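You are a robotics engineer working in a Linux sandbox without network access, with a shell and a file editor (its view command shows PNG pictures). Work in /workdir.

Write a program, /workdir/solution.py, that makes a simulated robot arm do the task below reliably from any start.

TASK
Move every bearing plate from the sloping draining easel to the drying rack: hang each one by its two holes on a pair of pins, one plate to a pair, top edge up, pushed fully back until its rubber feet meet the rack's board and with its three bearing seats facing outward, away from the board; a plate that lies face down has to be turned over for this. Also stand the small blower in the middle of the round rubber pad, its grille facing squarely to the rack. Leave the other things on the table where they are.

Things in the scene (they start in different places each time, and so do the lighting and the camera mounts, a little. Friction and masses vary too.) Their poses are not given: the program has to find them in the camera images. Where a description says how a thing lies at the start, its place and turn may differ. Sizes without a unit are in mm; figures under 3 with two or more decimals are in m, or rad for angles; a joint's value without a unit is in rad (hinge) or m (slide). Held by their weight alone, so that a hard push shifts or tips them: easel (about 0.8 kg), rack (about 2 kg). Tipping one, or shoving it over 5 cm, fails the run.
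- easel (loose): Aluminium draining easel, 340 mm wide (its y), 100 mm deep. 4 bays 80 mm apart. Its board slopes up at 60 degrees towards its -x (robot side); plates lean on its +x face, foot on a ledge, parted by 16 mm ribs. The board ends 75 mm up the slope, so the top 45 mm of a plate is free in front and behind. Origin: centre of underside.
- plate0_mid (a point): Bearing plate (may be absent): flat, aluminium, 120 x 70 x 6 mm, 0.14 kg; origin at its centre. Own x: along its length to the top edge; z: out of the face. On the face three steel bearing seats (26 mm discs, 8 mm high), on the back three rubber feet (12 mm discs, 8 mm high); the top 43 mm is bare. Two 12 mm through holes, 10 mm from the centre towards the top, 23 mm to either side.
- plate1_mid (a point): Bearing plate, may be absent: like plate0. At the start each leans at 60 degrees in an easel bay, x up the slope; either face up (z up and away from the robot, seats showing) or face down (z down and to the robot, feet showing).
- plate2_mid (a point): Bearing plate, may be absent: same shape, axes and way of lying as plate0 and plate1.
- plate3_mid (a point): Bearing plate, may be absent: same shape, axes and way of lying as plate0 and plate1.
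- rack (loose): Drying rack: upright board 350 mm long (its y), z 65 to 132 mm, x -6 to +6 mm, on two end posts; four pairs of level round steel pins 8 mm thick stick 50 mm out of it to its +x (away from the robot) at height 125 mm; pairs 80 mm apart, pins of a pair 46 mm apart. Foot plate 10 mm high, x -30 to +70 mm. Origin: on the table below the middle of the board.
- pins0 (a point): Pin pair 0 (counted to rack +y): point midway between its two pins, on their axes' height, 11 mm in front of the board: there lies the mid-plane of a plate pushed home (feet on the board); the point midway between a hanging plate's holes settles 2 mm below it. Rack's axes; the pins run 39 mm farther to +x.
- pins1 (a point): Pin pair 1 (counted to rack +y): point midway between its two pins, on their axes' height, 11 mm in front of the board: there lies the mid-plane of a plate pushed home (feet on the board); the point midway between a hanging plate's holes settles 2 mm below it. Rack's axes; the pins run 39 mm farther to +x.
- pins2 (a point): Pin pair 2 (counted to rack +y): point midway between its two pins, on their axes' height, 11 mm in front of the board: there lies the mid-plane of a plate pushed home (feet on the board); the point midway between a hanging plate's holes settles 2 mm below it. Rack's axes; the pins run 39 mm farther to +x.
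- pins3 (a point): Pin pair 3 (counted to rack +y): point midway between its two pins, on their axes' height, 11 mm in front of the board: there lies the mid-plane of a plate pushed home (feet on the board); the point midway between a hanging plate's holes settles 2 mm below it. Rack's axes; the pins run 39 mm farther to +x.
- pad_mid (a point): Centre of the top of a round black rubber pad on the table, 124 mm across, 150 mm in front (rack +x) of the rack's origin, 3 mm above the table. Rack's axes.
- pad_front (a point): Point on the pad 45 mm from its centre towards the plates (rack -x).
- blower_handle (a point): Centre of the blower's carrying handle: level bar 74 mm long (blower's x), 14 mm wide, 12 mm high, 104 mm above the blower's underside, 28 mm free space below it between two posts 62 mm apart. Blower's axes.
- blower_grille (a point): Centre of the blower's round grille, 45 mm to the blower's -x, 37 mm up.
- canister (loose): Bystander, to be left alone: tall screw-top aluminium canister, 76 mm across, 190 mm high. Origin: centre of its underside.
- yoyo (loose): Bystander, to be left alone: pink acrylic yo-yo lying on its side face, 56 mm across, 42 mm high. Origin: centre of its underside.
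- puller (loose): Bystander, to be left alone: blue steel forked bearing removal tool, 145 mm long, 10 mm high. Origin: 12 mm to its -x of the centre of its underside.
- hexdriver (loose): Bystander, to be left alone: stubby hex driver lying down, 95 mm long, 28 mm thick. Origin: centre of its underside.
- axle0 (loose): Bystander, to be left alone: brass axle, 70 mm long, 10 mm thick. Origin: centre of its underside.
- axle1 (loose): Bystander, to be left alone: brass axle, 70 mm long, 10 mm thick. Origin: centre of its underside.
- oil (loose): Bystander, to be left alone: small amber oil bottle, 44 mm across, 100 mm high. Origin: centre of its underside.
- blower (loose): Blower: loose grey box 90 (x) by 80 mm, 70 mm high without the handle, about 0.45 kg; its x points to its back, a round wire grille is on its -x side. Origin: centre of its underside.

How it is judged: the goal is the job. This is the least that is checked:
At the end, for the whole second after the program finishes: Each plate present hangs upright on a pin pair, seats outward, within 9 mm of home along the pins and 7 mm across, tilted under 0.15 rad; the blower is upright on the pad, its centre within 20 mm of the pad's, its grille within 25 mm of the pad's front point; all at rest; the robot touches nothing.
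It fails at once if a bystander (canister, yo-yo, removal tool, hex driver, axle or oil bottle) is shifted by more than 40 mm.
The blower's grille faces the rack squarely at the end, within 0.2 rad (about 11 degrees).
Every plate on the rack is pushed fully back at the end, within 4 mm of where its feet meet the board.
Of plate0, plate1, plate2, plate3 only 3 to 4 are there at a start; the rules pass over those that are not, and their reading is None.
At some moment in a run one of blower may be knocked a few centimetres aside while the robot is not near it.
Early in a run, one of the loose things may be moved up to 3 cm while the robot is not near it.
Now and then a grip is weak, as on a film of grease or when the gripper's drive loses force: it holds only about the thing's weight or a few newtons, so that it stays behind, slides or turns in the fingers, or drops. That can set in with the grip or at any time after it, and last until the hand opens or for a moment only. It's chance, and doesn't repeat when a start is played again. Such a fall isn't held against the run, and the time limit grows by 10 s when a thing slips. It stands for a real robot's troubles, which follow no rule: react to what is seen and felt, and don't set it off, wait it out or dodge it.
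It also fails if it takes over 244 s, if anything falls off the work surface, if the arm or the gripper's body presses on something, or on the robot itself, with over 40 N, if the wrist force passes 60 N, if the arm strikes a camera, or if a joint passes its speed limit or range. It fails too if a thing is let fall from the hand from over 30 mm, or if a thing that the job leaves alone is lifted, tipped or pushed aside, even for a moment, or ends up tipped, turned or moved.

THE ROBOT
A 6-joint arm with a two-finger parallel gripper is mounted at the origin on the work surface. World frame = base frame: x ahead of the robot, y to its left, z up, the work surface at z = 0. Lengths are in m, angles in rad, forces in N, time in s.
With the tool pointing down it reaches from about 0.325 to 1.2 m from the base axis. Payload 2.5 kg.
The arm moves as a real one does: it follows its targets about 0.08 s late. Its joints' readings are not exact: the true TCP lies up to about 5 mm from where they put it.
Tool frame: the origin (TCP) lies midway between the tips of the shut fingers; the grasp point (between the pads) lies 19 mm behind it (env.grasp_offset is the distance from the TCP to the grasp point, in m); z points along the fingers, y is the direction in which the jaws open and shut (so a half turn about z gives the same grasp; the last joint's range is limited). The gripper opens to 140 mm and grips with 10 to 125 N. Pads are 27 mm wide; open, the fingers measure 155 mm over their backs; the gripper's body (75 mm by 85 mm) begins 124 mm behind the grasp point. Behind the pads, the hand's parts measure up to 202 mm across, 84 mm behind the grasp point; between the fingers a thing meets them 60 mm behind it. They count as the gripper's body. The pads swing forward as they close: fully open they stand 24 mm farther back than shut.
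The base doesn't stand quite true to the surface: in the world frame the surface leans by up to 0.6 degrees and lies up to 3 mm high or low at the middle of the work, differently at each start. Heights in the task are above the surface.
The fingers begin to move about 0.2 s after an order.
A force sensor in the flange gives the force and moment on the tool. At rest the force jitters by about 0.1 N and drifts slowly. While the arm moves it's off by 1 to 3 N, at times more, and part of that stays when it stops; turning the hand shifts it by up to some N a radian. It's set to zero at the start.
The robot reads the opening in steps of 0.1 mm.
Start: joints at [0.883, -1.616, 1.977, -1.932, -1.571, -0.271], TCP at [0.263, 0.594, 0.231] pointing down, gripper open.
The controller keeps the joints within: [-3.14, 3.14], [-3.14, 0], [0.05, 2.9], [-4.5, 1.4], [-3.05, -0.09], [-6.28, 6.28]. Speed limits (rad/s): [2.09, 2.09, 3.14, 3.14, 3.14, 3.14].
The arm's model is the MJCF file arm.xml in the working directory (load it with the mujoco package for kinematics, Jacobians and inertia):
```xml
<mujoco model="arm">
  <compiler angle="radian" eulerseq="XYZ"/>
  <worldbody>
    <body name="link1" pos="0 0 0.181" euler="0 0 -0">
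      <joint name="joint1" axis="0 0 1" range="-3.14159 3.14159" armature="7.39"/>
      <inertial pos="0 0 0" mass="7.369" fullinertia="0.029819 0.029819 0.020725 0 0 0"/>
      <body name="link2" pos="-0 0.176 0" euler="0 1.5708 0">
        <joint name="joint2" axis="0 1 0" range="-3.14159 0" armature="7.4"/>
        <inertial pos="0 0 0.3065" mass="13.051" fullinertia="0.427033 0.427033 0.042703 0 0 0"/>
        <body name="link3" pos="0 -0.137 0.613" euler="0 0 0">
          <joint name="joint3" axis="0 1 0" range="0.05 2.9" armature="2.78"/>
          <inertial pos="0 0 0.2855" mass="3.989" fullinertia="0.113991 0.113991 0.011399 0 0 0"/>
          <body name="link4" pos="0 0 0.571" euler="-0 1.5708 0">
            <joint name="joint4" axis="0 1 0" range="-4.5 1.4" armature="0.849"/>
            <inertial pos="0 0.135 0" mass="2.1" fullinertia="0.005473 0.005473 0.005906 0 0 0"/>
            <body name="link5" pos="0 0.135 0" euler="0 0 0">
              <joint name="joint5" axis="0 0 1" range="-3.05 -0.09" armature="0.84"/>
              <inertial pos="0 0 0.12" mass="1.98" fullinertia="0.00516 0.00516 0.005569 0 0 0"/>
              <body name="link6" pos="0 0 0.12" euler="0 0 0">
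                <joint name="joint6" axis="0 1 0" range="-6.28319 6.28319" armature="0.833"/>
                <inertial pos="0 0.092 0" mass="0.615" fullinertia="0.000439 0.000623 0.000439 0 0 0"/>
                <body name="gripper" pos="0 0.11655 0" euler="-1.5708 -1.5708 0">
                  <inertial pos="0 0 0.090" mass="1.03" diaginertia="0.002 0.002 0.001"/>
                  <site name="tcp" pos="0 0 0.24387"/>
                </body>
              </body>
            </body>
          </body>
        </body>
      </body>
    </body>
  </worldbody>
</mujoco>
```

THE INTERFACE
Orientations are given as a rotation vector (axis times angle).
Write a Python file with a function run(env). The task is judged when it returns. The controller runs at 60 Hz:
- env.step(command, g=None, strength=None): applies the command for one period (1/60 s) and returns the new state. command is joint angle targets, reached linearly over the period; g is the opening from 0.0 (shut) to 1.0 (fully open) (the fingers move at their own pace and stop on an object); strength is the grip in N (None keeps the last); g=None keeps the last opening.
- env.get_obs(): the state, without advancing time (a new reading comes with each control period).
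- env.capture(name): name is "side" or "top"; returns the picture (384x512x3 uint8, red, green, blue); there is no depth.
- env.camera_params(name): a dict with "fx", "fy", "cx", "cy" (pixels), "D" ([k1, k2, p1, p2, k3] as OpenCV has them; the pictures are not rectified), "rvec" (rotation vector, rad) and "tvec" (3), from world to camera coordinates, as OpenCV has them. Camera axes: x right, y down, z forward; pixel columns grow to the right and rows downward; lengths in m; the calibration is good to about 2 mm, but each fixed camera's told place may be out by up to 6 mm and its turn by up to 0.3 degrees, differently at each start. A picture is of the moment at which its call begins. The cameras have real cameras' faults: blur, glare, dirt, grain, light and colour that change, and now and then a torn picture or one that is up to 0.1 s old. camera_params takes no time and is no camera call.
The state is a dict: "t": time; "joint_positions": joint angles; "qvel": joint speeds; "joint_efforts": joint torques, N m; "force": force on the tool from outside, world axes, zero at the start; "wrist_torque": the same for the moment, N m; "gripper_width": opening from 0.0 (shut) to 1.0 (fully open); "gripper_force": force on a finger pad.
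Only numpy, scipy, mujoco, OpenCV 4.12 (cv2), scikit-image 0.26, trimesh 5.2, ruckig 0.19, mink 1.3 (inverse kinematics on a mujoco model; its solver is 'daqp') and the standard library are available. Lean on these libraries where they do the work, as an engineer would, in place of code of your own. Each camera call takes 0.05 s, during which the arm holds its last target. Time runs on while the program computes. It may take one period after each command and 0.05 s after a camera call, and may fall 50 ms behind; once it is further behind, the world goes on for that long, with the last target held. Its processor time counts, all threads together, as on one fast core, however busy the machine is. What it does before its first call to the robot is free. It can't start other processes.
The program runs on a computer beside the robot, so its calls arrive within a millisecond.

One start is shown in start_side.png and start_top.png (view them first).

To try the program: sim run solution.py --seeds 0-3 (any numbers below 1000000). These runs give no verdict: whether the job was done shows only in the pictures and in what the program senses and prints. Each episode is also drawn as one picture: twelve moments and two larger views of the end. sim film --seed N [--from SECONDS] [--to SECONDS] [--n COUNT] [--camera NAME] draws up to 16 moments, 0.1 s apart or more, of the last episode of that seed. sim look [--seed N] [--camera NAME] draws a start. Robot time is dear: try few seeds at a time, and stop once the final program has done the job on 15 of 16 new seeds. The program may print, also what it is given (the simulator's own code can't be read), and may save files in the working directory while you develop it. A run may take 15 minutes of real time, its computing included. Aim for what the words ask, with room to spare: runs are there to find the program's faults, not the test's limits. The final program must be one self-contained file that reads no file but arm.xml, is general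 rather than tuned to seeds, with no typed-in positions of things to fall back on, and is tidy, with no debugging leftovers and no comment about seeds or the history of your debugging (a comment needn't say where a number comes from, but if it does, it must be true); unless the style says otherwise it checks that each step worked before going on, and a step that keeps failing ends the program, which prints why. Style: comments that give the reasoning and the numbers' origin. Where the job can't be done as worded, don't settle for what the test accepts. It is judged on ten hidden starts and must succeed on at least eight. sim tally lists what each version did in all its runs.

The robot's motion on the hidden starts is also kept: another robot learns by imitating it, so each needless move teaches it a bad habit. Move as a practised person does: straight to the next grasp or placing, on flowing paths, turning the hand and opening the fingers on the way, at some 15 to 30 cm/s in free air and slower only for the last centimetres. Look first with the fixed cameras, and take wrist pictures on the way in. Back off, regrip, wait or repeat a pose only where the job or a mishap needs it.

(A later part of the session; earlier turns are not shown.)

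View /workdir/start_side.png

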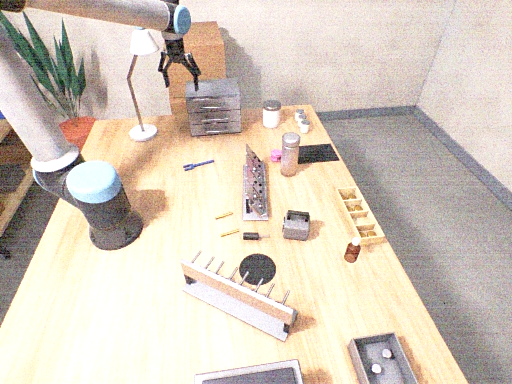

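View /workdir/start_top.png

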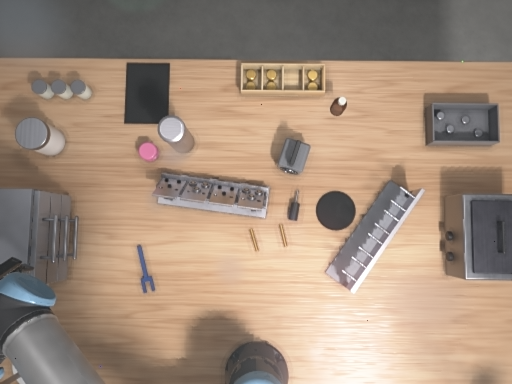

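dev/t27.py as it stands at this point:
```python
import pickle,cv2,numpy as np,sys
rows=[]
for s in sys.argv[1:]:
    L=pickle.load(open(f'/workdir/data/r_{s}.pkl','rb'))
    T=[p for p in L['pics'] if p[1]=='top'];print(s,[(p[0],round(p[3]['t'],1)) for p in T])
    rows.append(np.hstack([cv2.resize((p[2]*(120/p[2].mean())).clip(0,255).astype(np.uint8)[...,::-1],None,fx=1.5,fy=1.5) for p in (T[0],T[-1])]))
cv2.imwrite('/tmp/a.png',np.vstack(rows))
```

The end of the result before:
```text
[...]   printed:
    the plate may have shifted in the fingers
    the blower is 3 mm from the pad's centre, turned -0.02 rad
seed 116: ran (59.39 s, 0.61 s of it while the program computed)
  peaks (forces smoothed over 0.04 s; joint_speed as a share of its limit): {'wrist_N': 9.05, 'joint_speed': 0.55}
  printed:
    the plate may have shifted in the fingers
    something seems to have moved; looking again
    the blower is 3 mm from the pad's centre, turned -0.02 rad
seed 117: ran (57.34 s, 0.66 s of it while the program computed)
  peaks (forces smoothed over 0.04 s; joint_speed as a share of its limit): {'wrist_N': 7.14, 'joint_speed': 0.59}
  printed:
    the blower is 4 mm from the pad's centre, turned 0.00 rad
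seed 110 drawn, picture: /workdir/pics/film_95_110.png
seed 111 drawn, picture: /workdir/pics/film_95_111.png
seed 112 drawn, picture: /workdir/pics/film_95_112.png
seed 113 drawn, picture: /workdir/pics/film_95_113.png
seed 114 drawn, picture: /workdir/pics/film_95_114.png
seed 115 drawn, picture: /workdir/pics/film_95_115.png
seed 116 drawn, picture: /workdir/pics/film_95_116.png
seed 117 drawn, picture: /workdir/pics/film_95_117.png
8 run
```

```bash
cd /workdir && sim run solution.py --seeds 118-125; sim tally | tail -7; cat > dev/ends.py <<'E'
import cv2,numpy as np,sys,glob,os
T=[]
for s in sys.argv[1:]:
    im=cv2.imread(max(glob.glob(f'/workdir/pics/film_*_{s}.png'),key=os.path.getmtime))
    a=cv2.resize(im[775:1035,110:490],None,fx=1.35,fy=1.35,interpolation=cv2.INTER_CUBIC);b=cv2.resize(im[890:1065,800:1000],(400,a.shape[0]),interpolation=cv2.INTER_CUBIC)
    t=np.hstack([a,b]);t=(t*(125/t.mean())).clip(0,255).astype(np.uint8);cv2.putText(t,s,(5,22),0,.8,(0,0,255),2);T.append(t)
cv2.imwrite('/tmp/a.png',np.vstack([np.hstack(T[i:i+2]) for i in range(0,len(T),2)]))
E
python dev/ends.py $(seq 110 117); cp /tmp/a.png /tmp/b.png; python dev/ends.py $(seq 118 125)
```

View /tmp/b.png

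View /tmp/a.png

```text
seed 118: ran (60.48 s, 0.61 s of it while the program computed)
  peaks (forces smoothed over 0.04 s; joint_speed as a share of its limit): {'wrist_N': 8.63, 'joint_speed': 0.61}
  printed:
    something seems to have moved; looking again
    the holes miss the pins
    the blower is 9 mm from the pad's centre, turned -0.00 rad
seed 119: ran (52.68 s, 0.57 s of it while the program computed)
  peaks (forces smoothed over 0.04 s; joint_speed as a share of its limit): {'wrist_N': 7.09, 'joint_speed': 0.55}
  printed:
    the blower slipped from the fingers
    the blower slipped from the fingers
    the blower is 1 mm from the pad's centre, turned -0.01 rad
seed 120: ran (53.38 s, 0.6 s of it while the program computed)
  peaks (forces smoothed over 0.04 s; joint_speed as a share of its limit): {'wrist_N': 11.62, 'joint_speed': 0.52}
  printed:
    the blower is 3 mm from the pad's centre, turned -0.03 rad
seed 121: ran (53.94 s, 0.62 s of it while the program computed)
  peaks (forces smoothed over 0.04 s; joint_speed as a share of its limit): {'wrist_N': 6.06, 'joint_speed': 0.57}
  printed:
    the blower is 0 mm from the pad's centre, turned 0.00 rad
seed 122: ran (50.1 s, 0.62 s of it while the program computed)
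  peaks (forces smoothed over 0.04 s; joint_speed as a share of its limit): {'wrist_N': 5.35, 'joint_speed': 0.57}
  printed:
    the plate may have shifted in the fingers
    something seems to have moved; looking again
    the blower is 3 mm from the pad's centre, turned -0.04 rad
seed 123: ran (62.88 s, 1.34 s of it while the program computed)
  peaks (forces smoothed over 0.04 s; joint_speed as a share of its limit): {'wrist_N': 10.65, 'joint_speed': 0.43}
  printed:
    the blower is 5 mm from the pad's centre, turned -0.02 rad
seed 124: ran (57.61 s, 0.62 s of it while the program computed)
  peaks (forces smoothed over 0.04 s; joint_speed as a share of its limit): {'wrist_N': 10.74, 'joint_speed': 0.49}
  printed:
    the plate may have shifted in the fingers
    the blower is 4 mm from the pad's centre, turned 0.00 rad
seed 125: ran (59.42 s, 0.6 s of it while the program computed)
  peaks (forces smoothed over 0.04 s; joint_speed as a share of its limit): {'wrist_N': 8.41, 'joint_speed': 0.48}
  printed:
    something seems to have moved; looking again
    something seems to have moved; looking again
    the blower is 4 mm from the pad's centre, turned -0.01 rad
seed 118 drawn, picture: /workdir/pics/film_103_118.png
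seed 119 drawn, picture: /workdir/pics/film_103_119.png
seed 120 drawn, picture: /workdir/pics/film_103_120.png
seed 121 drawn, picture: /workdir/pics/film_103_121.png
seed 122 drawn, picture: /workdir/pics/film_103_122.png
seed 123 drawn, picture: /workdir/pics/film_103_123.png
seed 124 drawn, picture: /workdir/pics/film_103_124.png
seed 125 drawn, picture: /workdir/pics/film_103_125.png
8 run
version 9, dev/x.py: 8 runs, on seeds 3,17-19,21,23-25; peak wrist force 13 N, highest fall 53 mm, largest shift of a thing to be left alone 26 mm
version 10, dev/x.py: 4 runs, on seeds 18-19,21,25; peak wrist force 9 N, highest fall 0 mm, largest shift of a thing to be left alone 14 mm
version 11, solution.py: 8 runs, on seeds 100-107; peak wrist force 57 N, highest fall 0 mm, largest shift of a thing to be left alone 5 mm
version 12, dev/x.py: 3 runs, on seeds 100,105-106; peak wrist force 67 N, highest fall 0 mm, largest shift of a thing to be left alone 3 mm
version 13, dev/x.py: 3 runs, on seeds 100,105-106; peak wrist force 12 N, highest fall 0 mm, largest shift of a thing to be left alone 3 mm
version 14, dev/x.py: 2 runs, on seeds 10,22; peak wrist force 13 N, highest fall 88 mm, largest shift of a thing to be left alone 141 mm
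version 15, solution.py as it stands: 16 runs, on seeds 110-125; peak wrist force 12 N, highest fall 1 mm, largest shift of a thing to be left alone 58 mm
```

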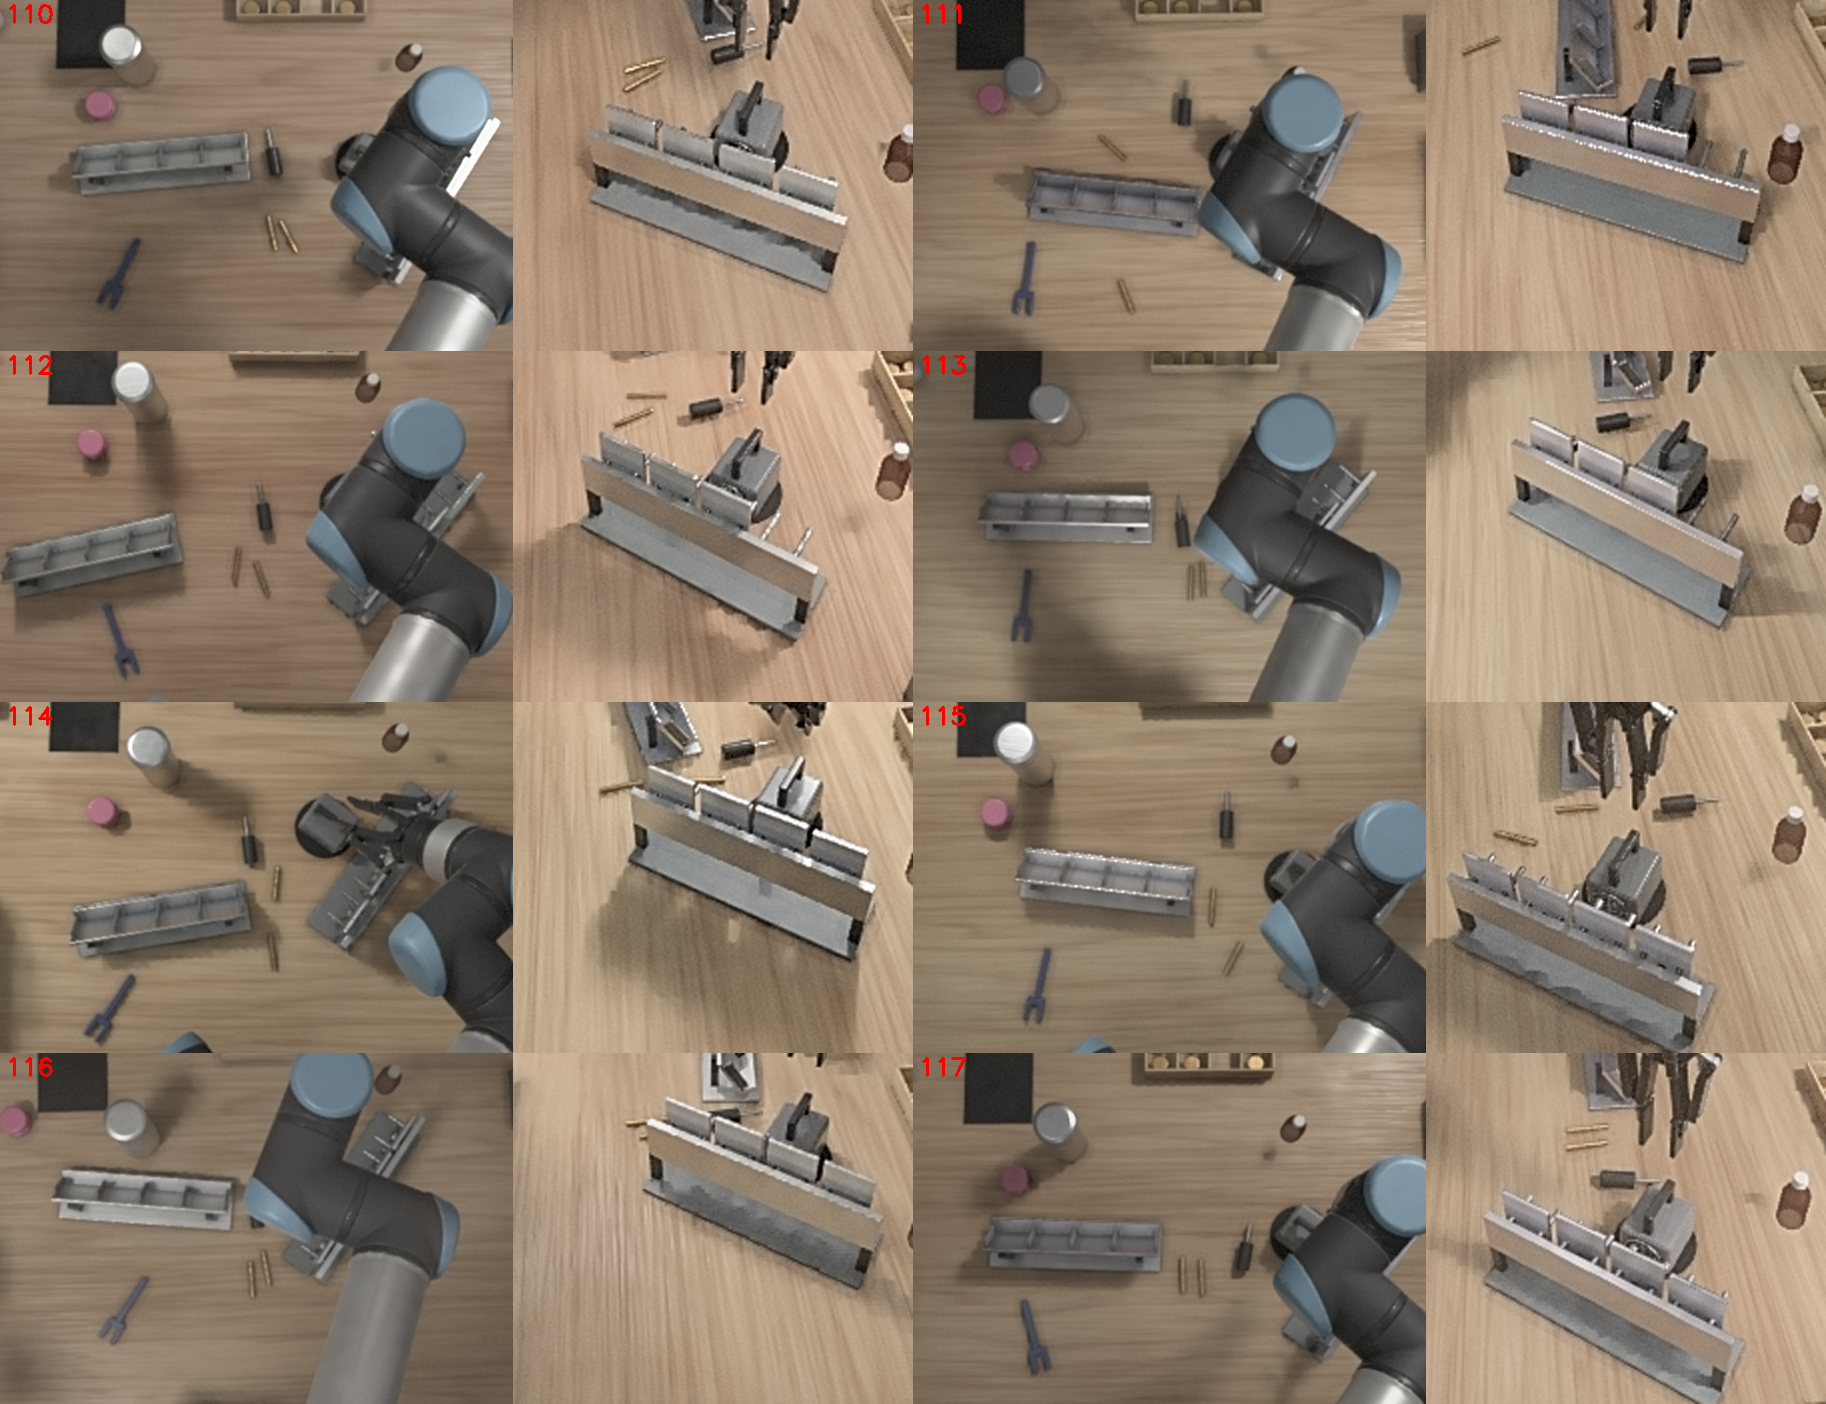

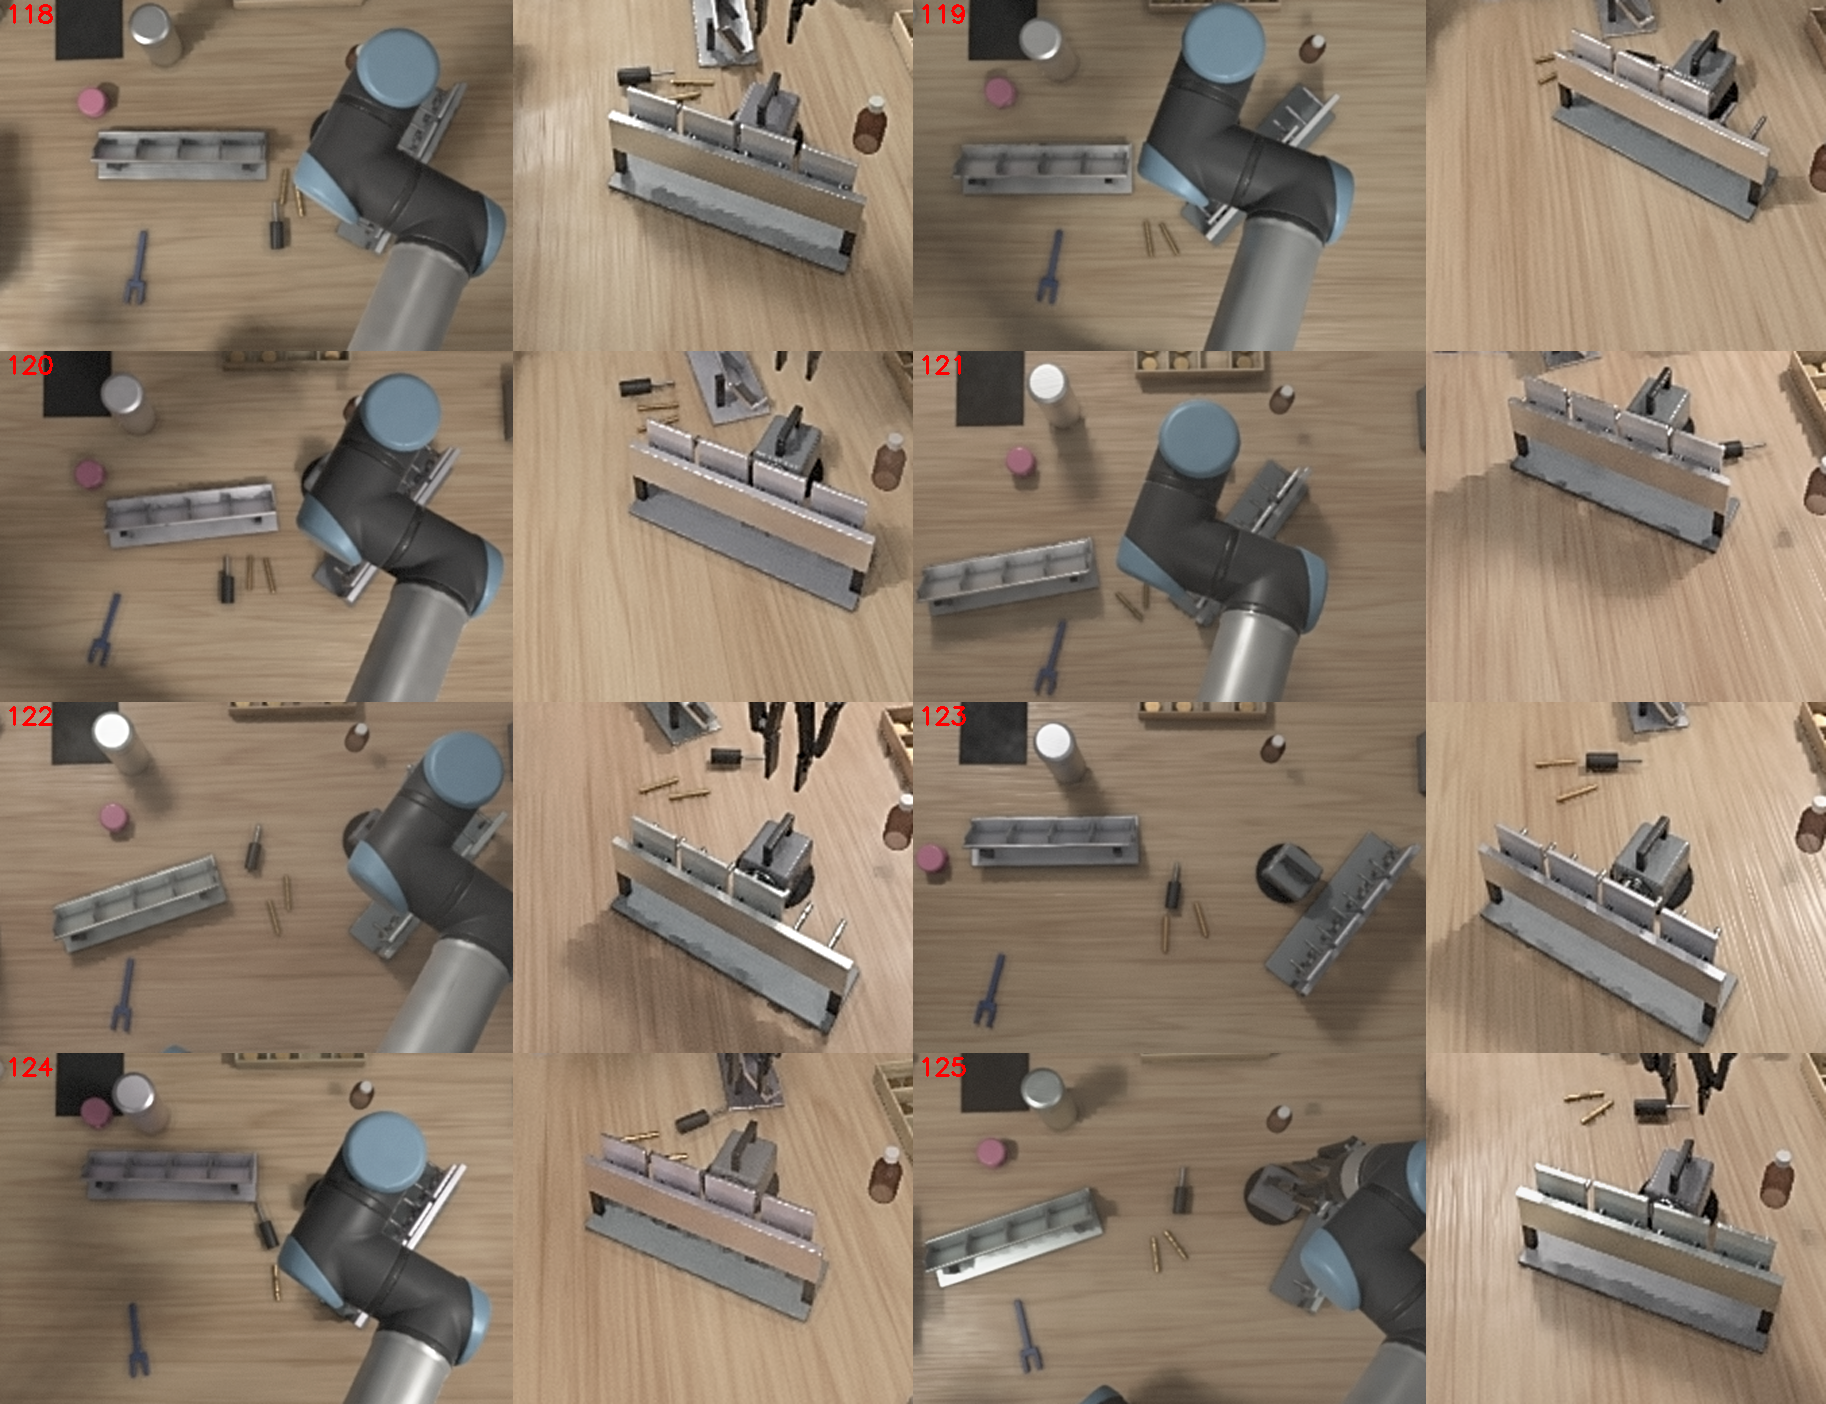

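```bash
cd /workdir && for s in $(seq 110 125); do sim film --seed $s --from 0 --n 2 --camera top | tail -1; done > /tmp/list; cat /tmp/list | head -3; python - <<'E'
import cv2,numpy as np
F=[l.split()[-1] for l in open('/tmp/list')];T=[]
for f in F:
    im=cv2.imread(f);print(im.shape) if not T else 0;T.append(im)
cv2.imwrite('/tmp/a.png',T[0])
E
```

View /tmp/a.png

```text
picture: /workdir/pics/part_6_110.png
picture: /workdir/pics/part_7_111.png
picture: /workdir/pics/part_8_112.png
(450, 1200, 3)
```

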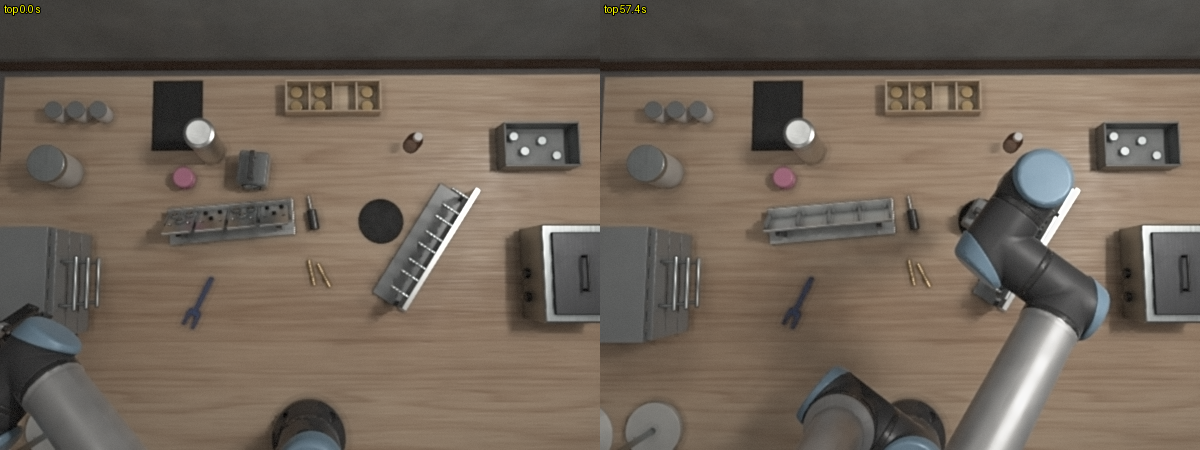

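```bash
cd /workdir && python - <<'E'
import cv2,numpy as np
F=[l.split()[-1] for l in open('/tmp/list')];T=[]
for f in F:
    im=cv2.imread(f);a,b=im[90:350,120:470],im[90:350,720:1070]
    g=lambda x:cv2.cvtColor(x,cv2.COLOR_BGR2GRAY)*(140/np.median(cv2.cvtColor(x,cv2.COLOR_BGR2GRAY)))
    t=cv2.resize(np.dstack([g(b),g(b),g(a)]).clip(0,255).astype(np.uint8),None,fx=1.35,fy=1.35);cv2.putText(t,f[-7:-4],(5,22),0,.8,(0,255,255),2);T.append(t)
cv2.imwrite('/tmp/a.png',np.vstack([np.hstack(T[i:i+4]) for i in range(0,16,4)]))
E
```

View /tmp/a.png

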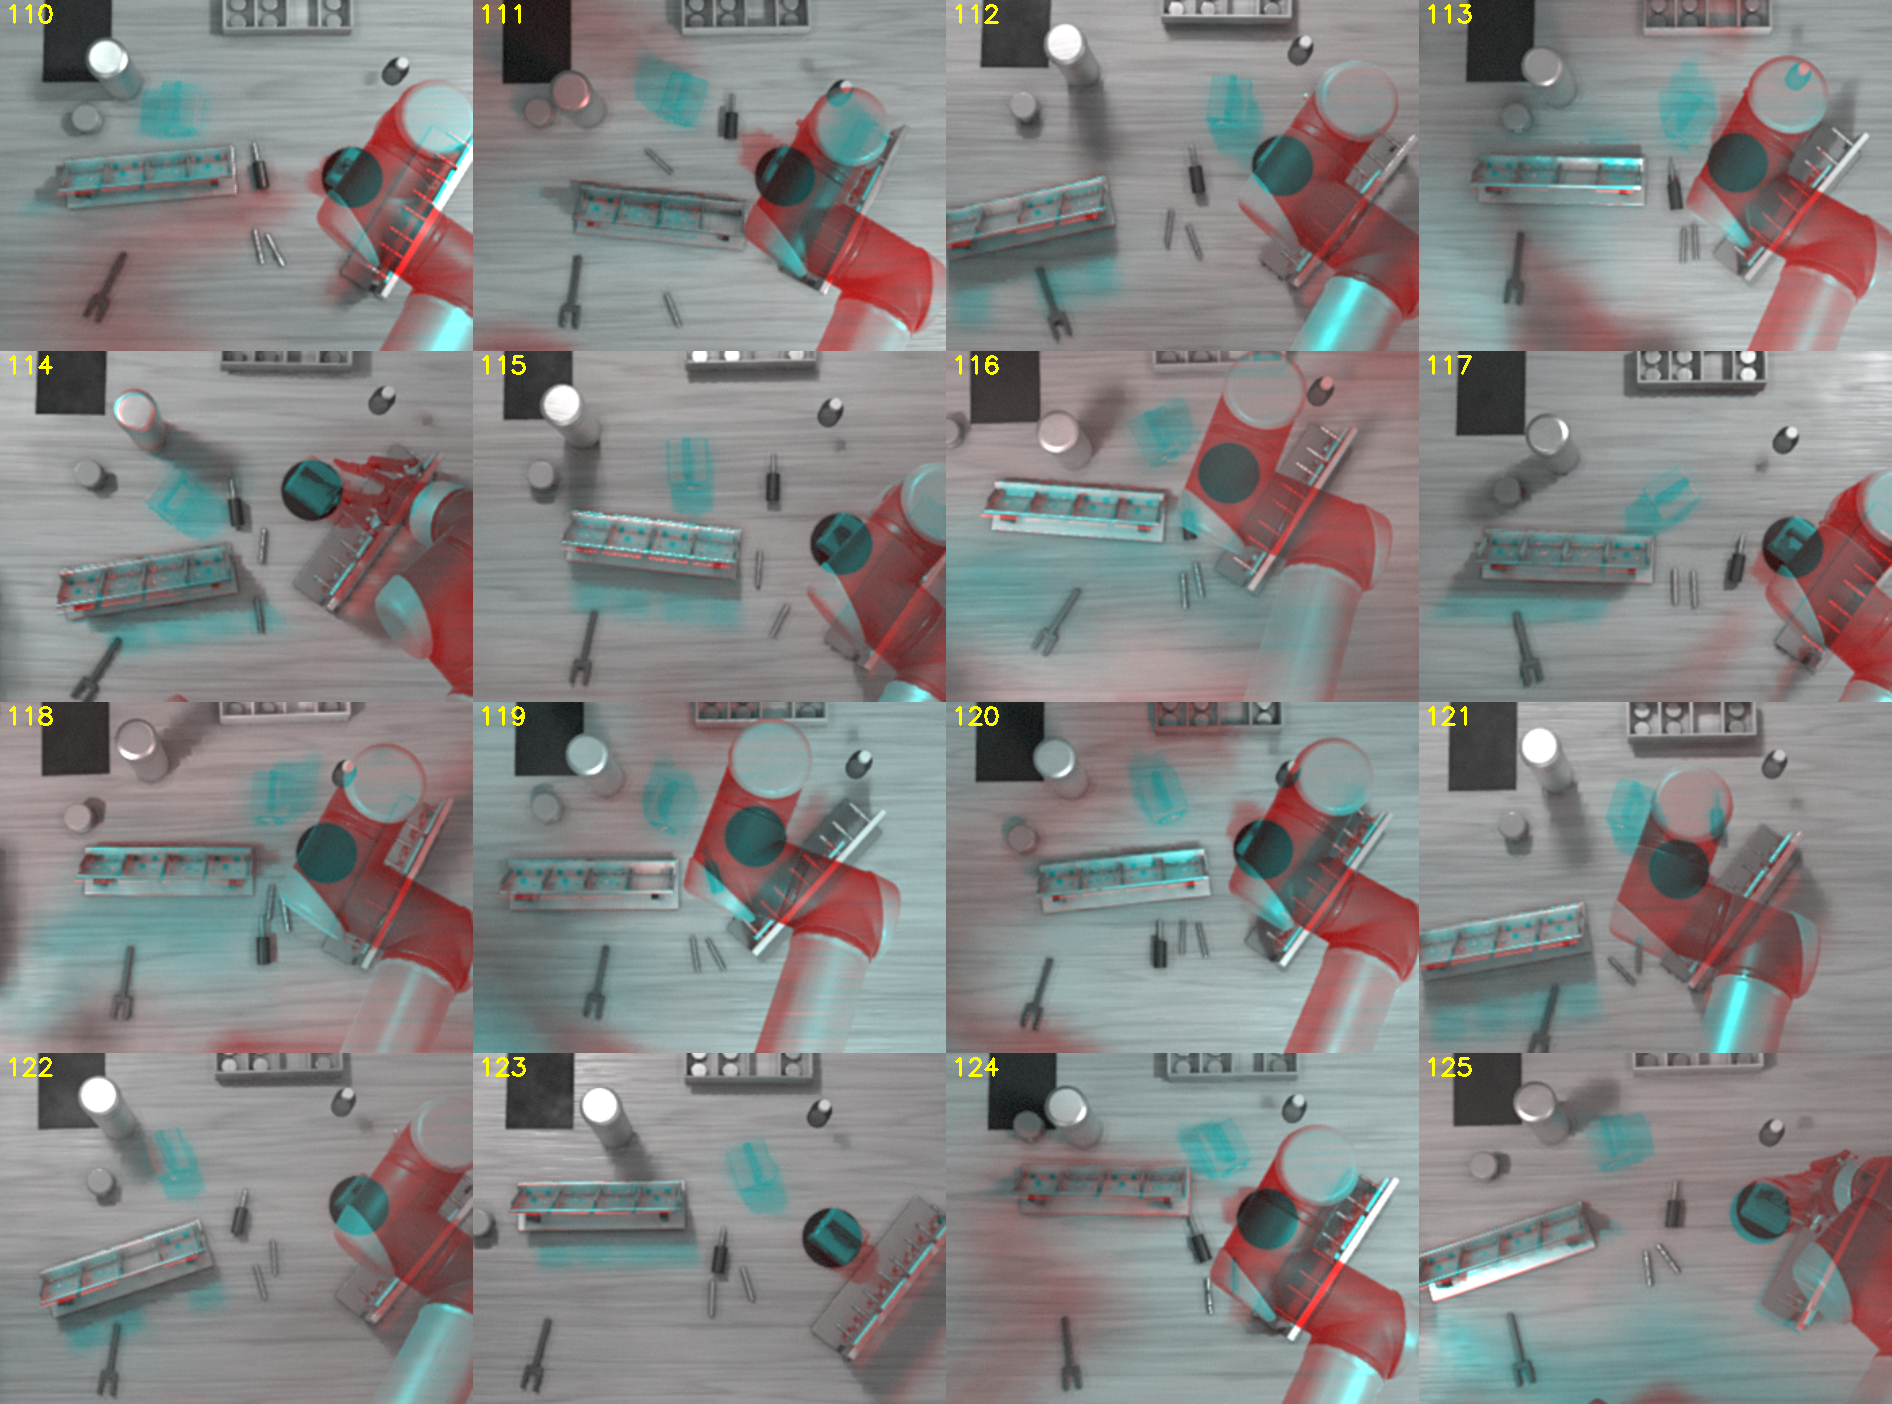

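```bash
cd /workdir && for s in 116 119 121; do sim film --seed $s --from 0 --n 16 --camera top | tail -1; done > /tmp/list2; python - <<'E'
import cv2,numpy as np
R=[]
for l in open('/tmp/list2'):
    im=cv2.imread(l.split()[-1]);h,w=im.shape[0]//4,im.shape[1]//4
    T=[np.vstack([cv2.resize(im[i*h:i*h+14,j*w:j*w+90],(234,30)),cv2.resize(im[i*h+55:i*h+145,j*w+115:j*w+205],(234,234),interpolation=cv2.INTER_CUBIC)]) for i in range(4) for j in range(4)]
    R+=[np.hstack(T[:8]),np.hstack(T[8:])]
cv2.imwrite('/tmp/a.png',(np.vstack(R)*1.25).clip(0,255).astype(np.uint8))
E
```

View /tmp/a.png

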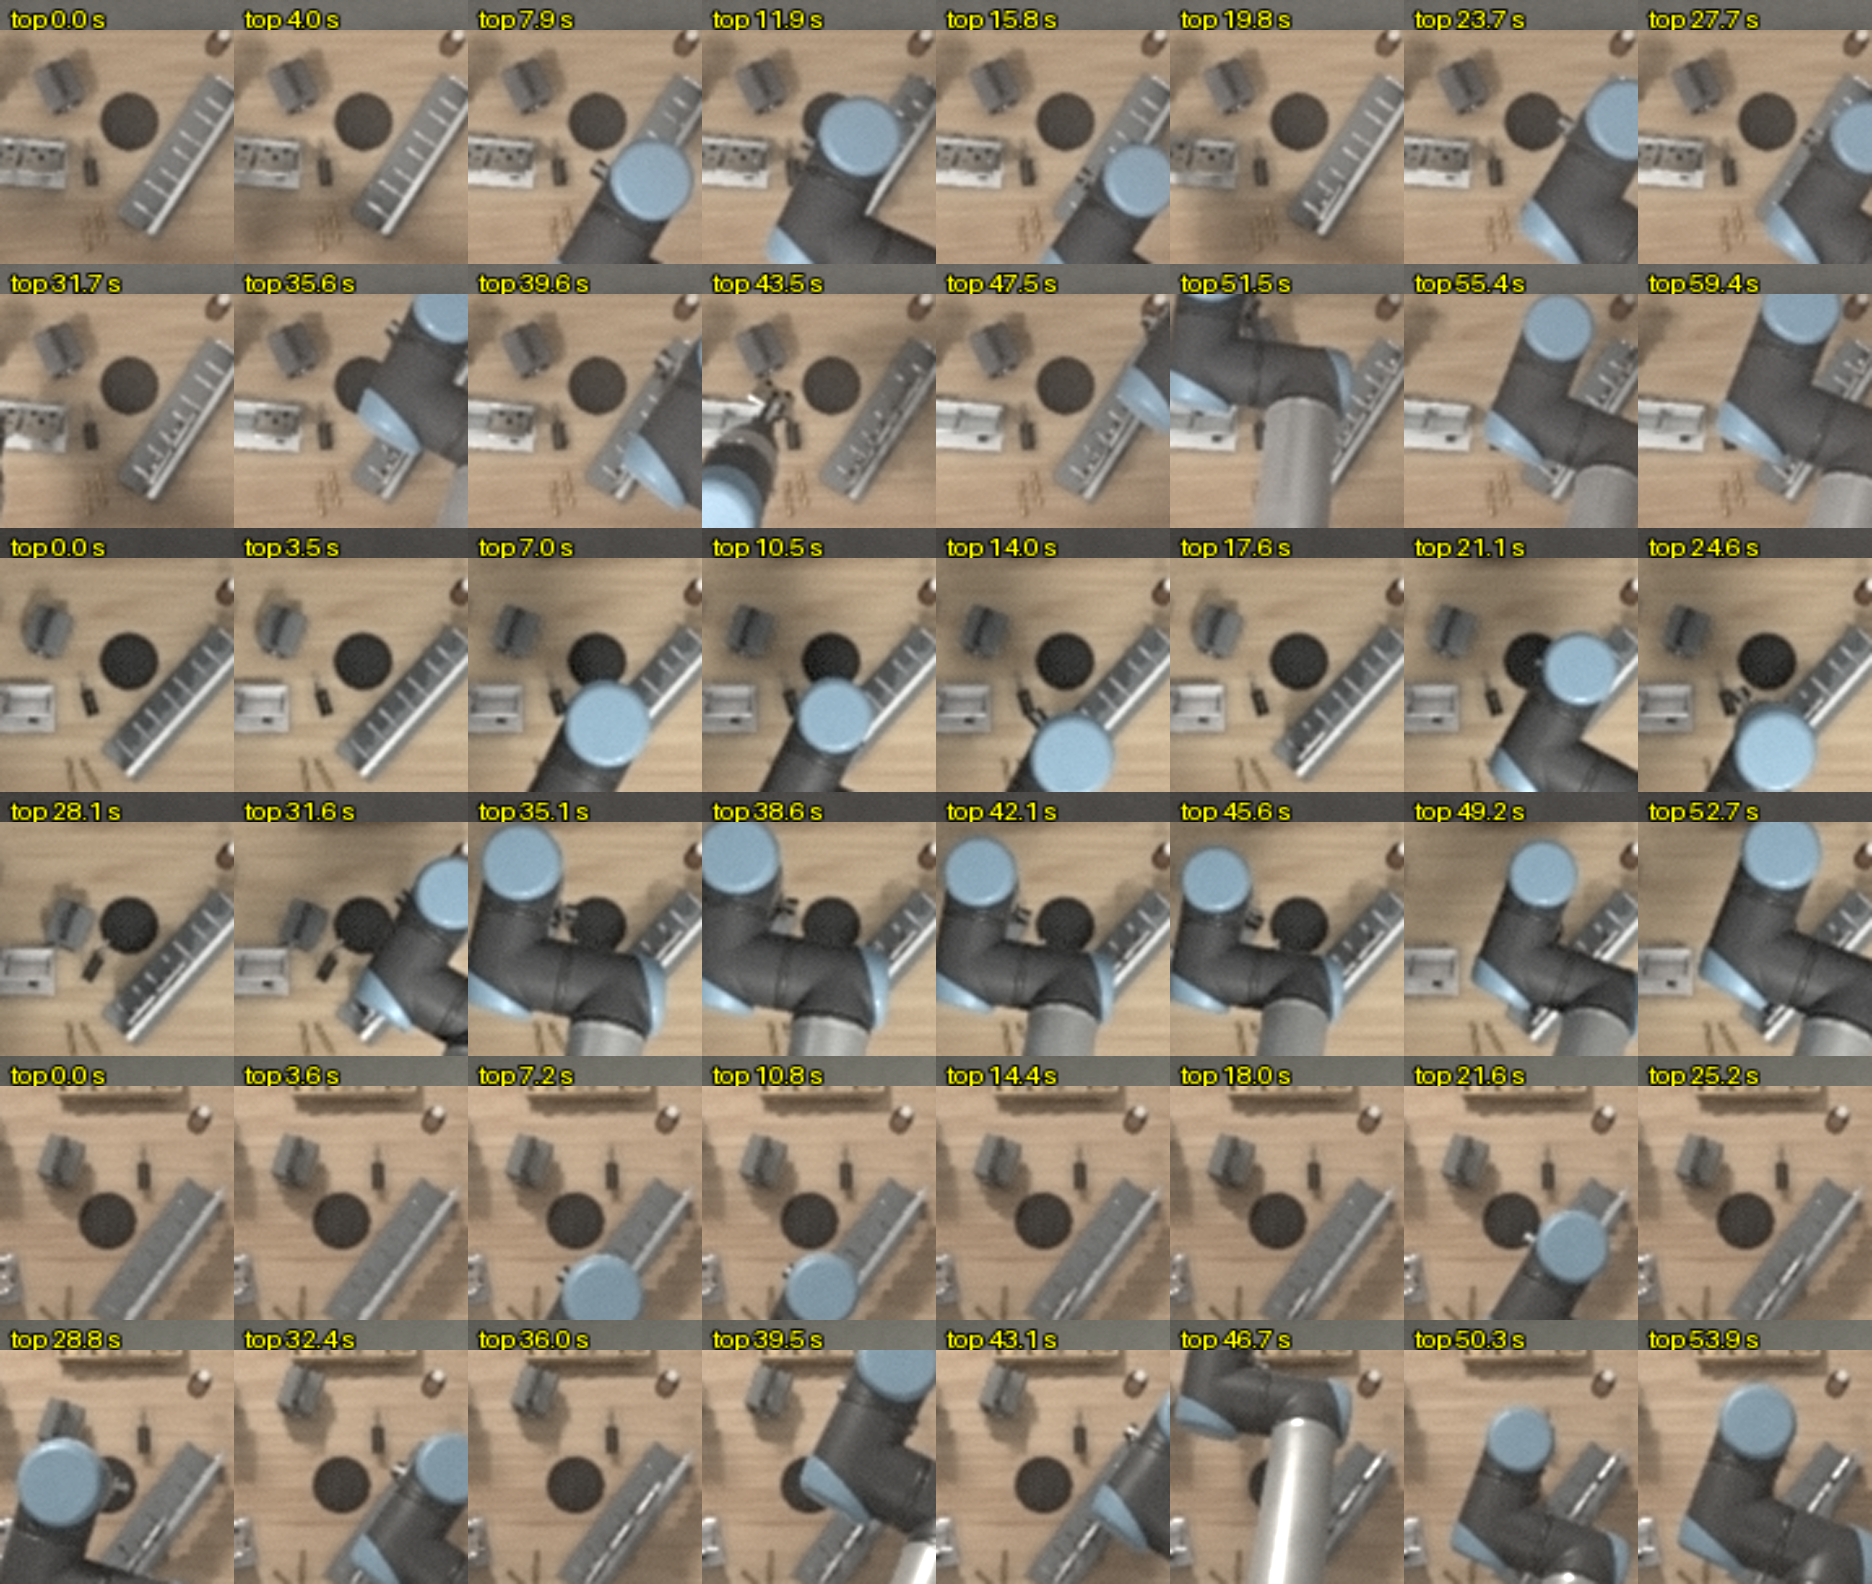

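```bash
cd /workdir && python - <<'E'
import subprocess,cv2,numpy as np
end=dict(zip(range(110,126),(57.42,43.14,44.5,43.42,59.93,59.53,59.39,57.34,60.48,52.68,53.38,53.94,50.1,57.9,57.61,59.42)));T=[]
for s,t in end.items():
    f=subprocess.run(f'sim film --seed {s} --from {t-4.5:.1f} --to {t-4.1:.1f} --n 2 --camera side',shell=True,capture_output=True,text=True).stdout.split()[-1]
    im=cv2.imread(f);c=cv2.resize(im[200:320,255:375],None,fx=3.5,fy=3.5,interpolation=cv2.INTER_CUBIC);c=(c*(140/c.mean())).clip(0,255).astype(np.uint8);cv2.putText(c,str(s),(5,22),0,.8,(0,0,255),2);T.append(c)
cv2.imwrite('/tmp/a.png',np.vstack([np.hstack(T[i:i+4]) for i in range(0,16,4)]))
E
grep -n -i -E "seed|debug|todo|open\(|pickle" solution.py; sim tally | tail -1
```

View /tmp/a.png

```text
version 15, solution.py as it stands: 16 runs, on seeds 110-125; peak wrist force 12 N, highest fall 1 mm, largest shift of a thing to be left alone 58 mm
```

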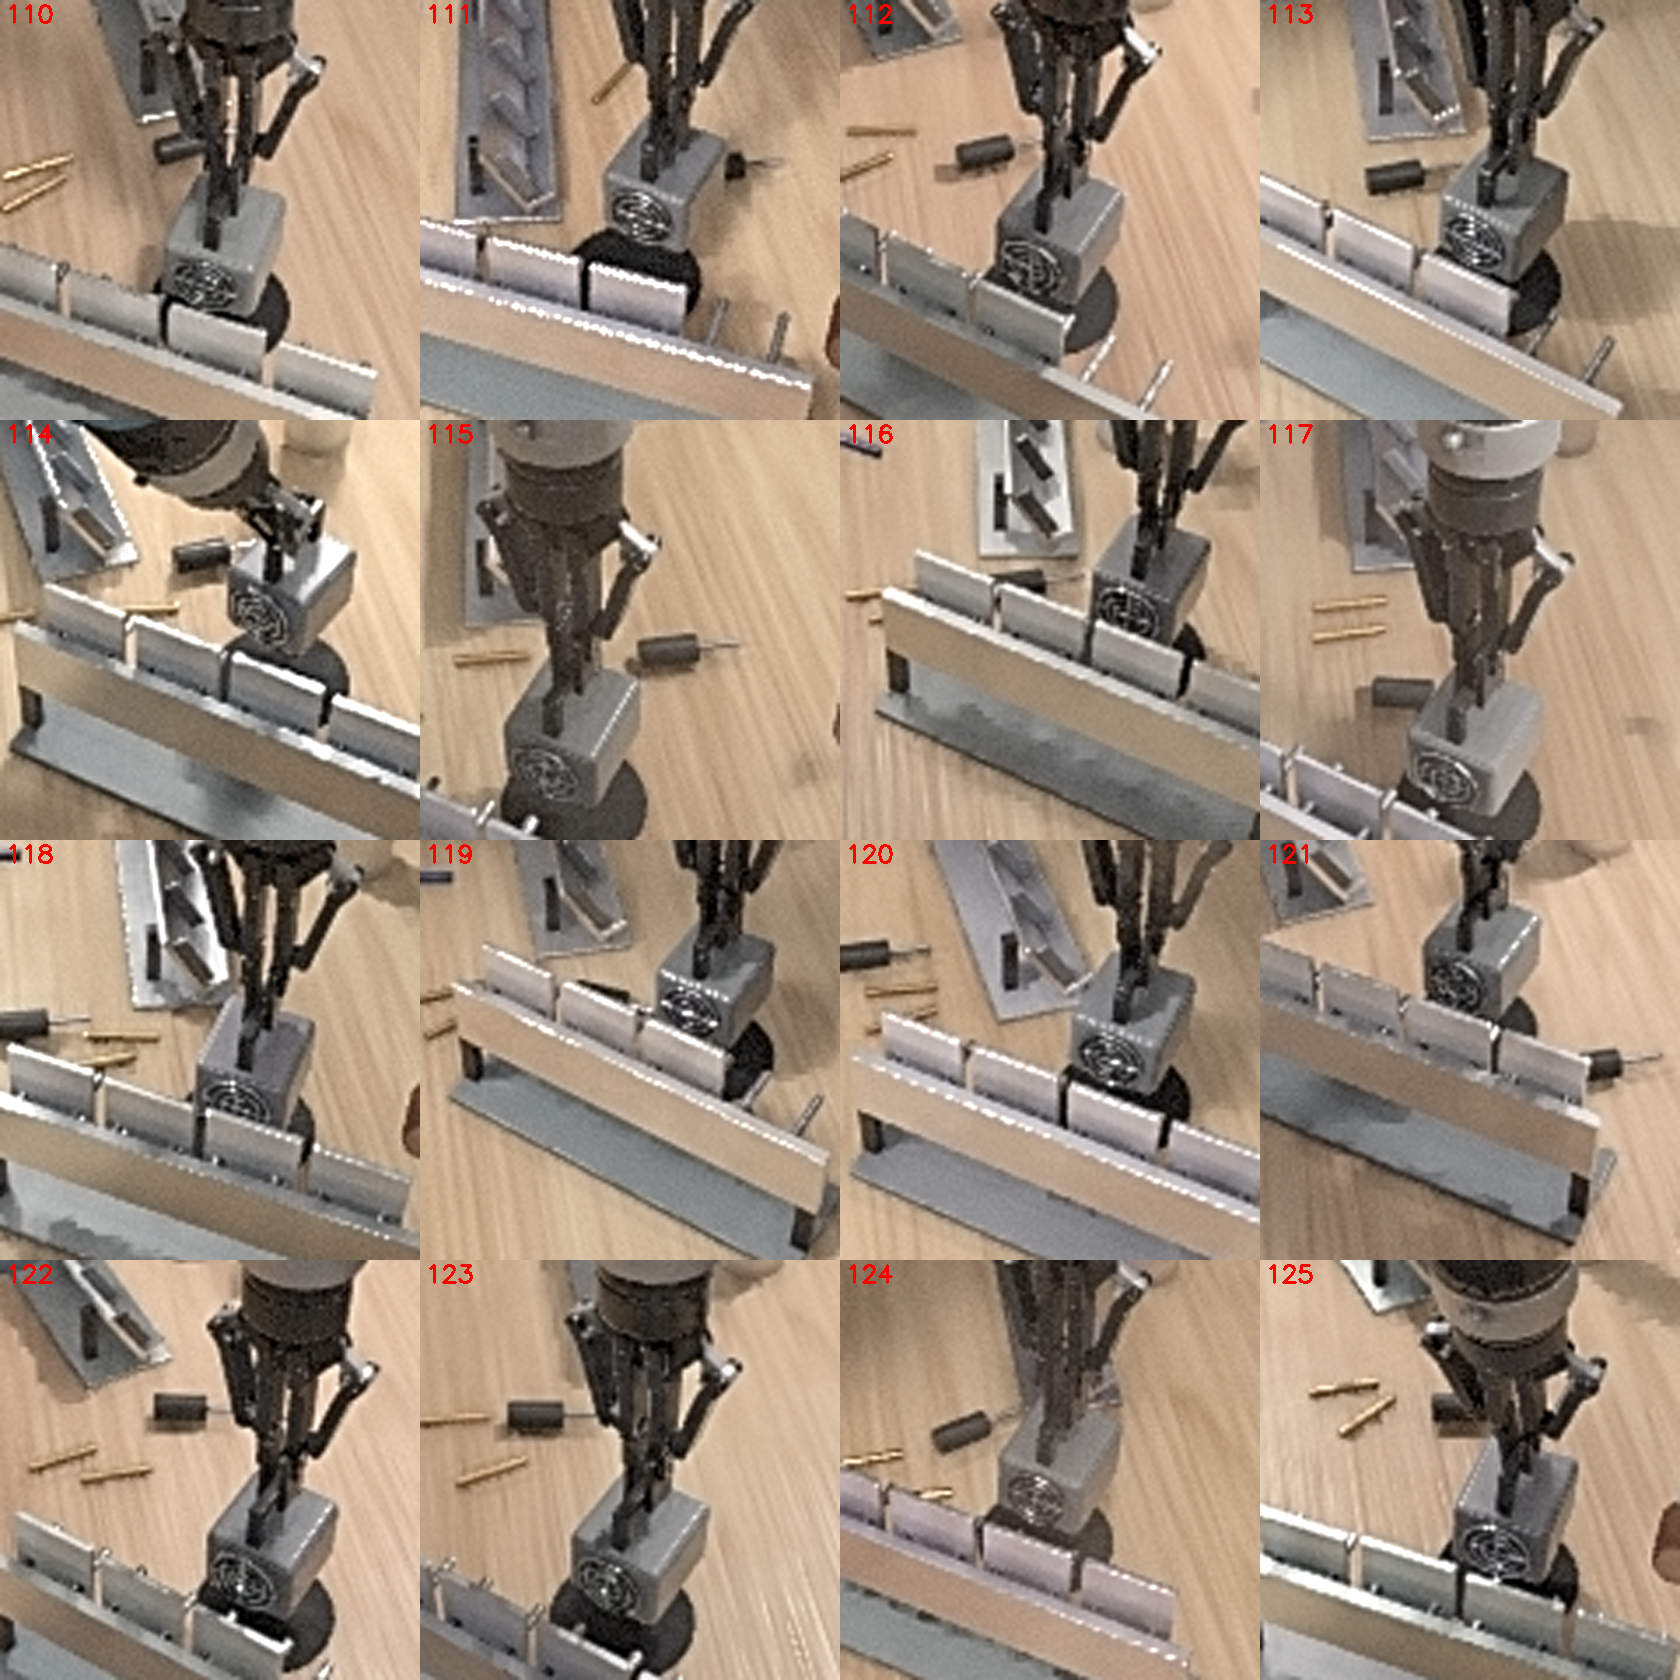

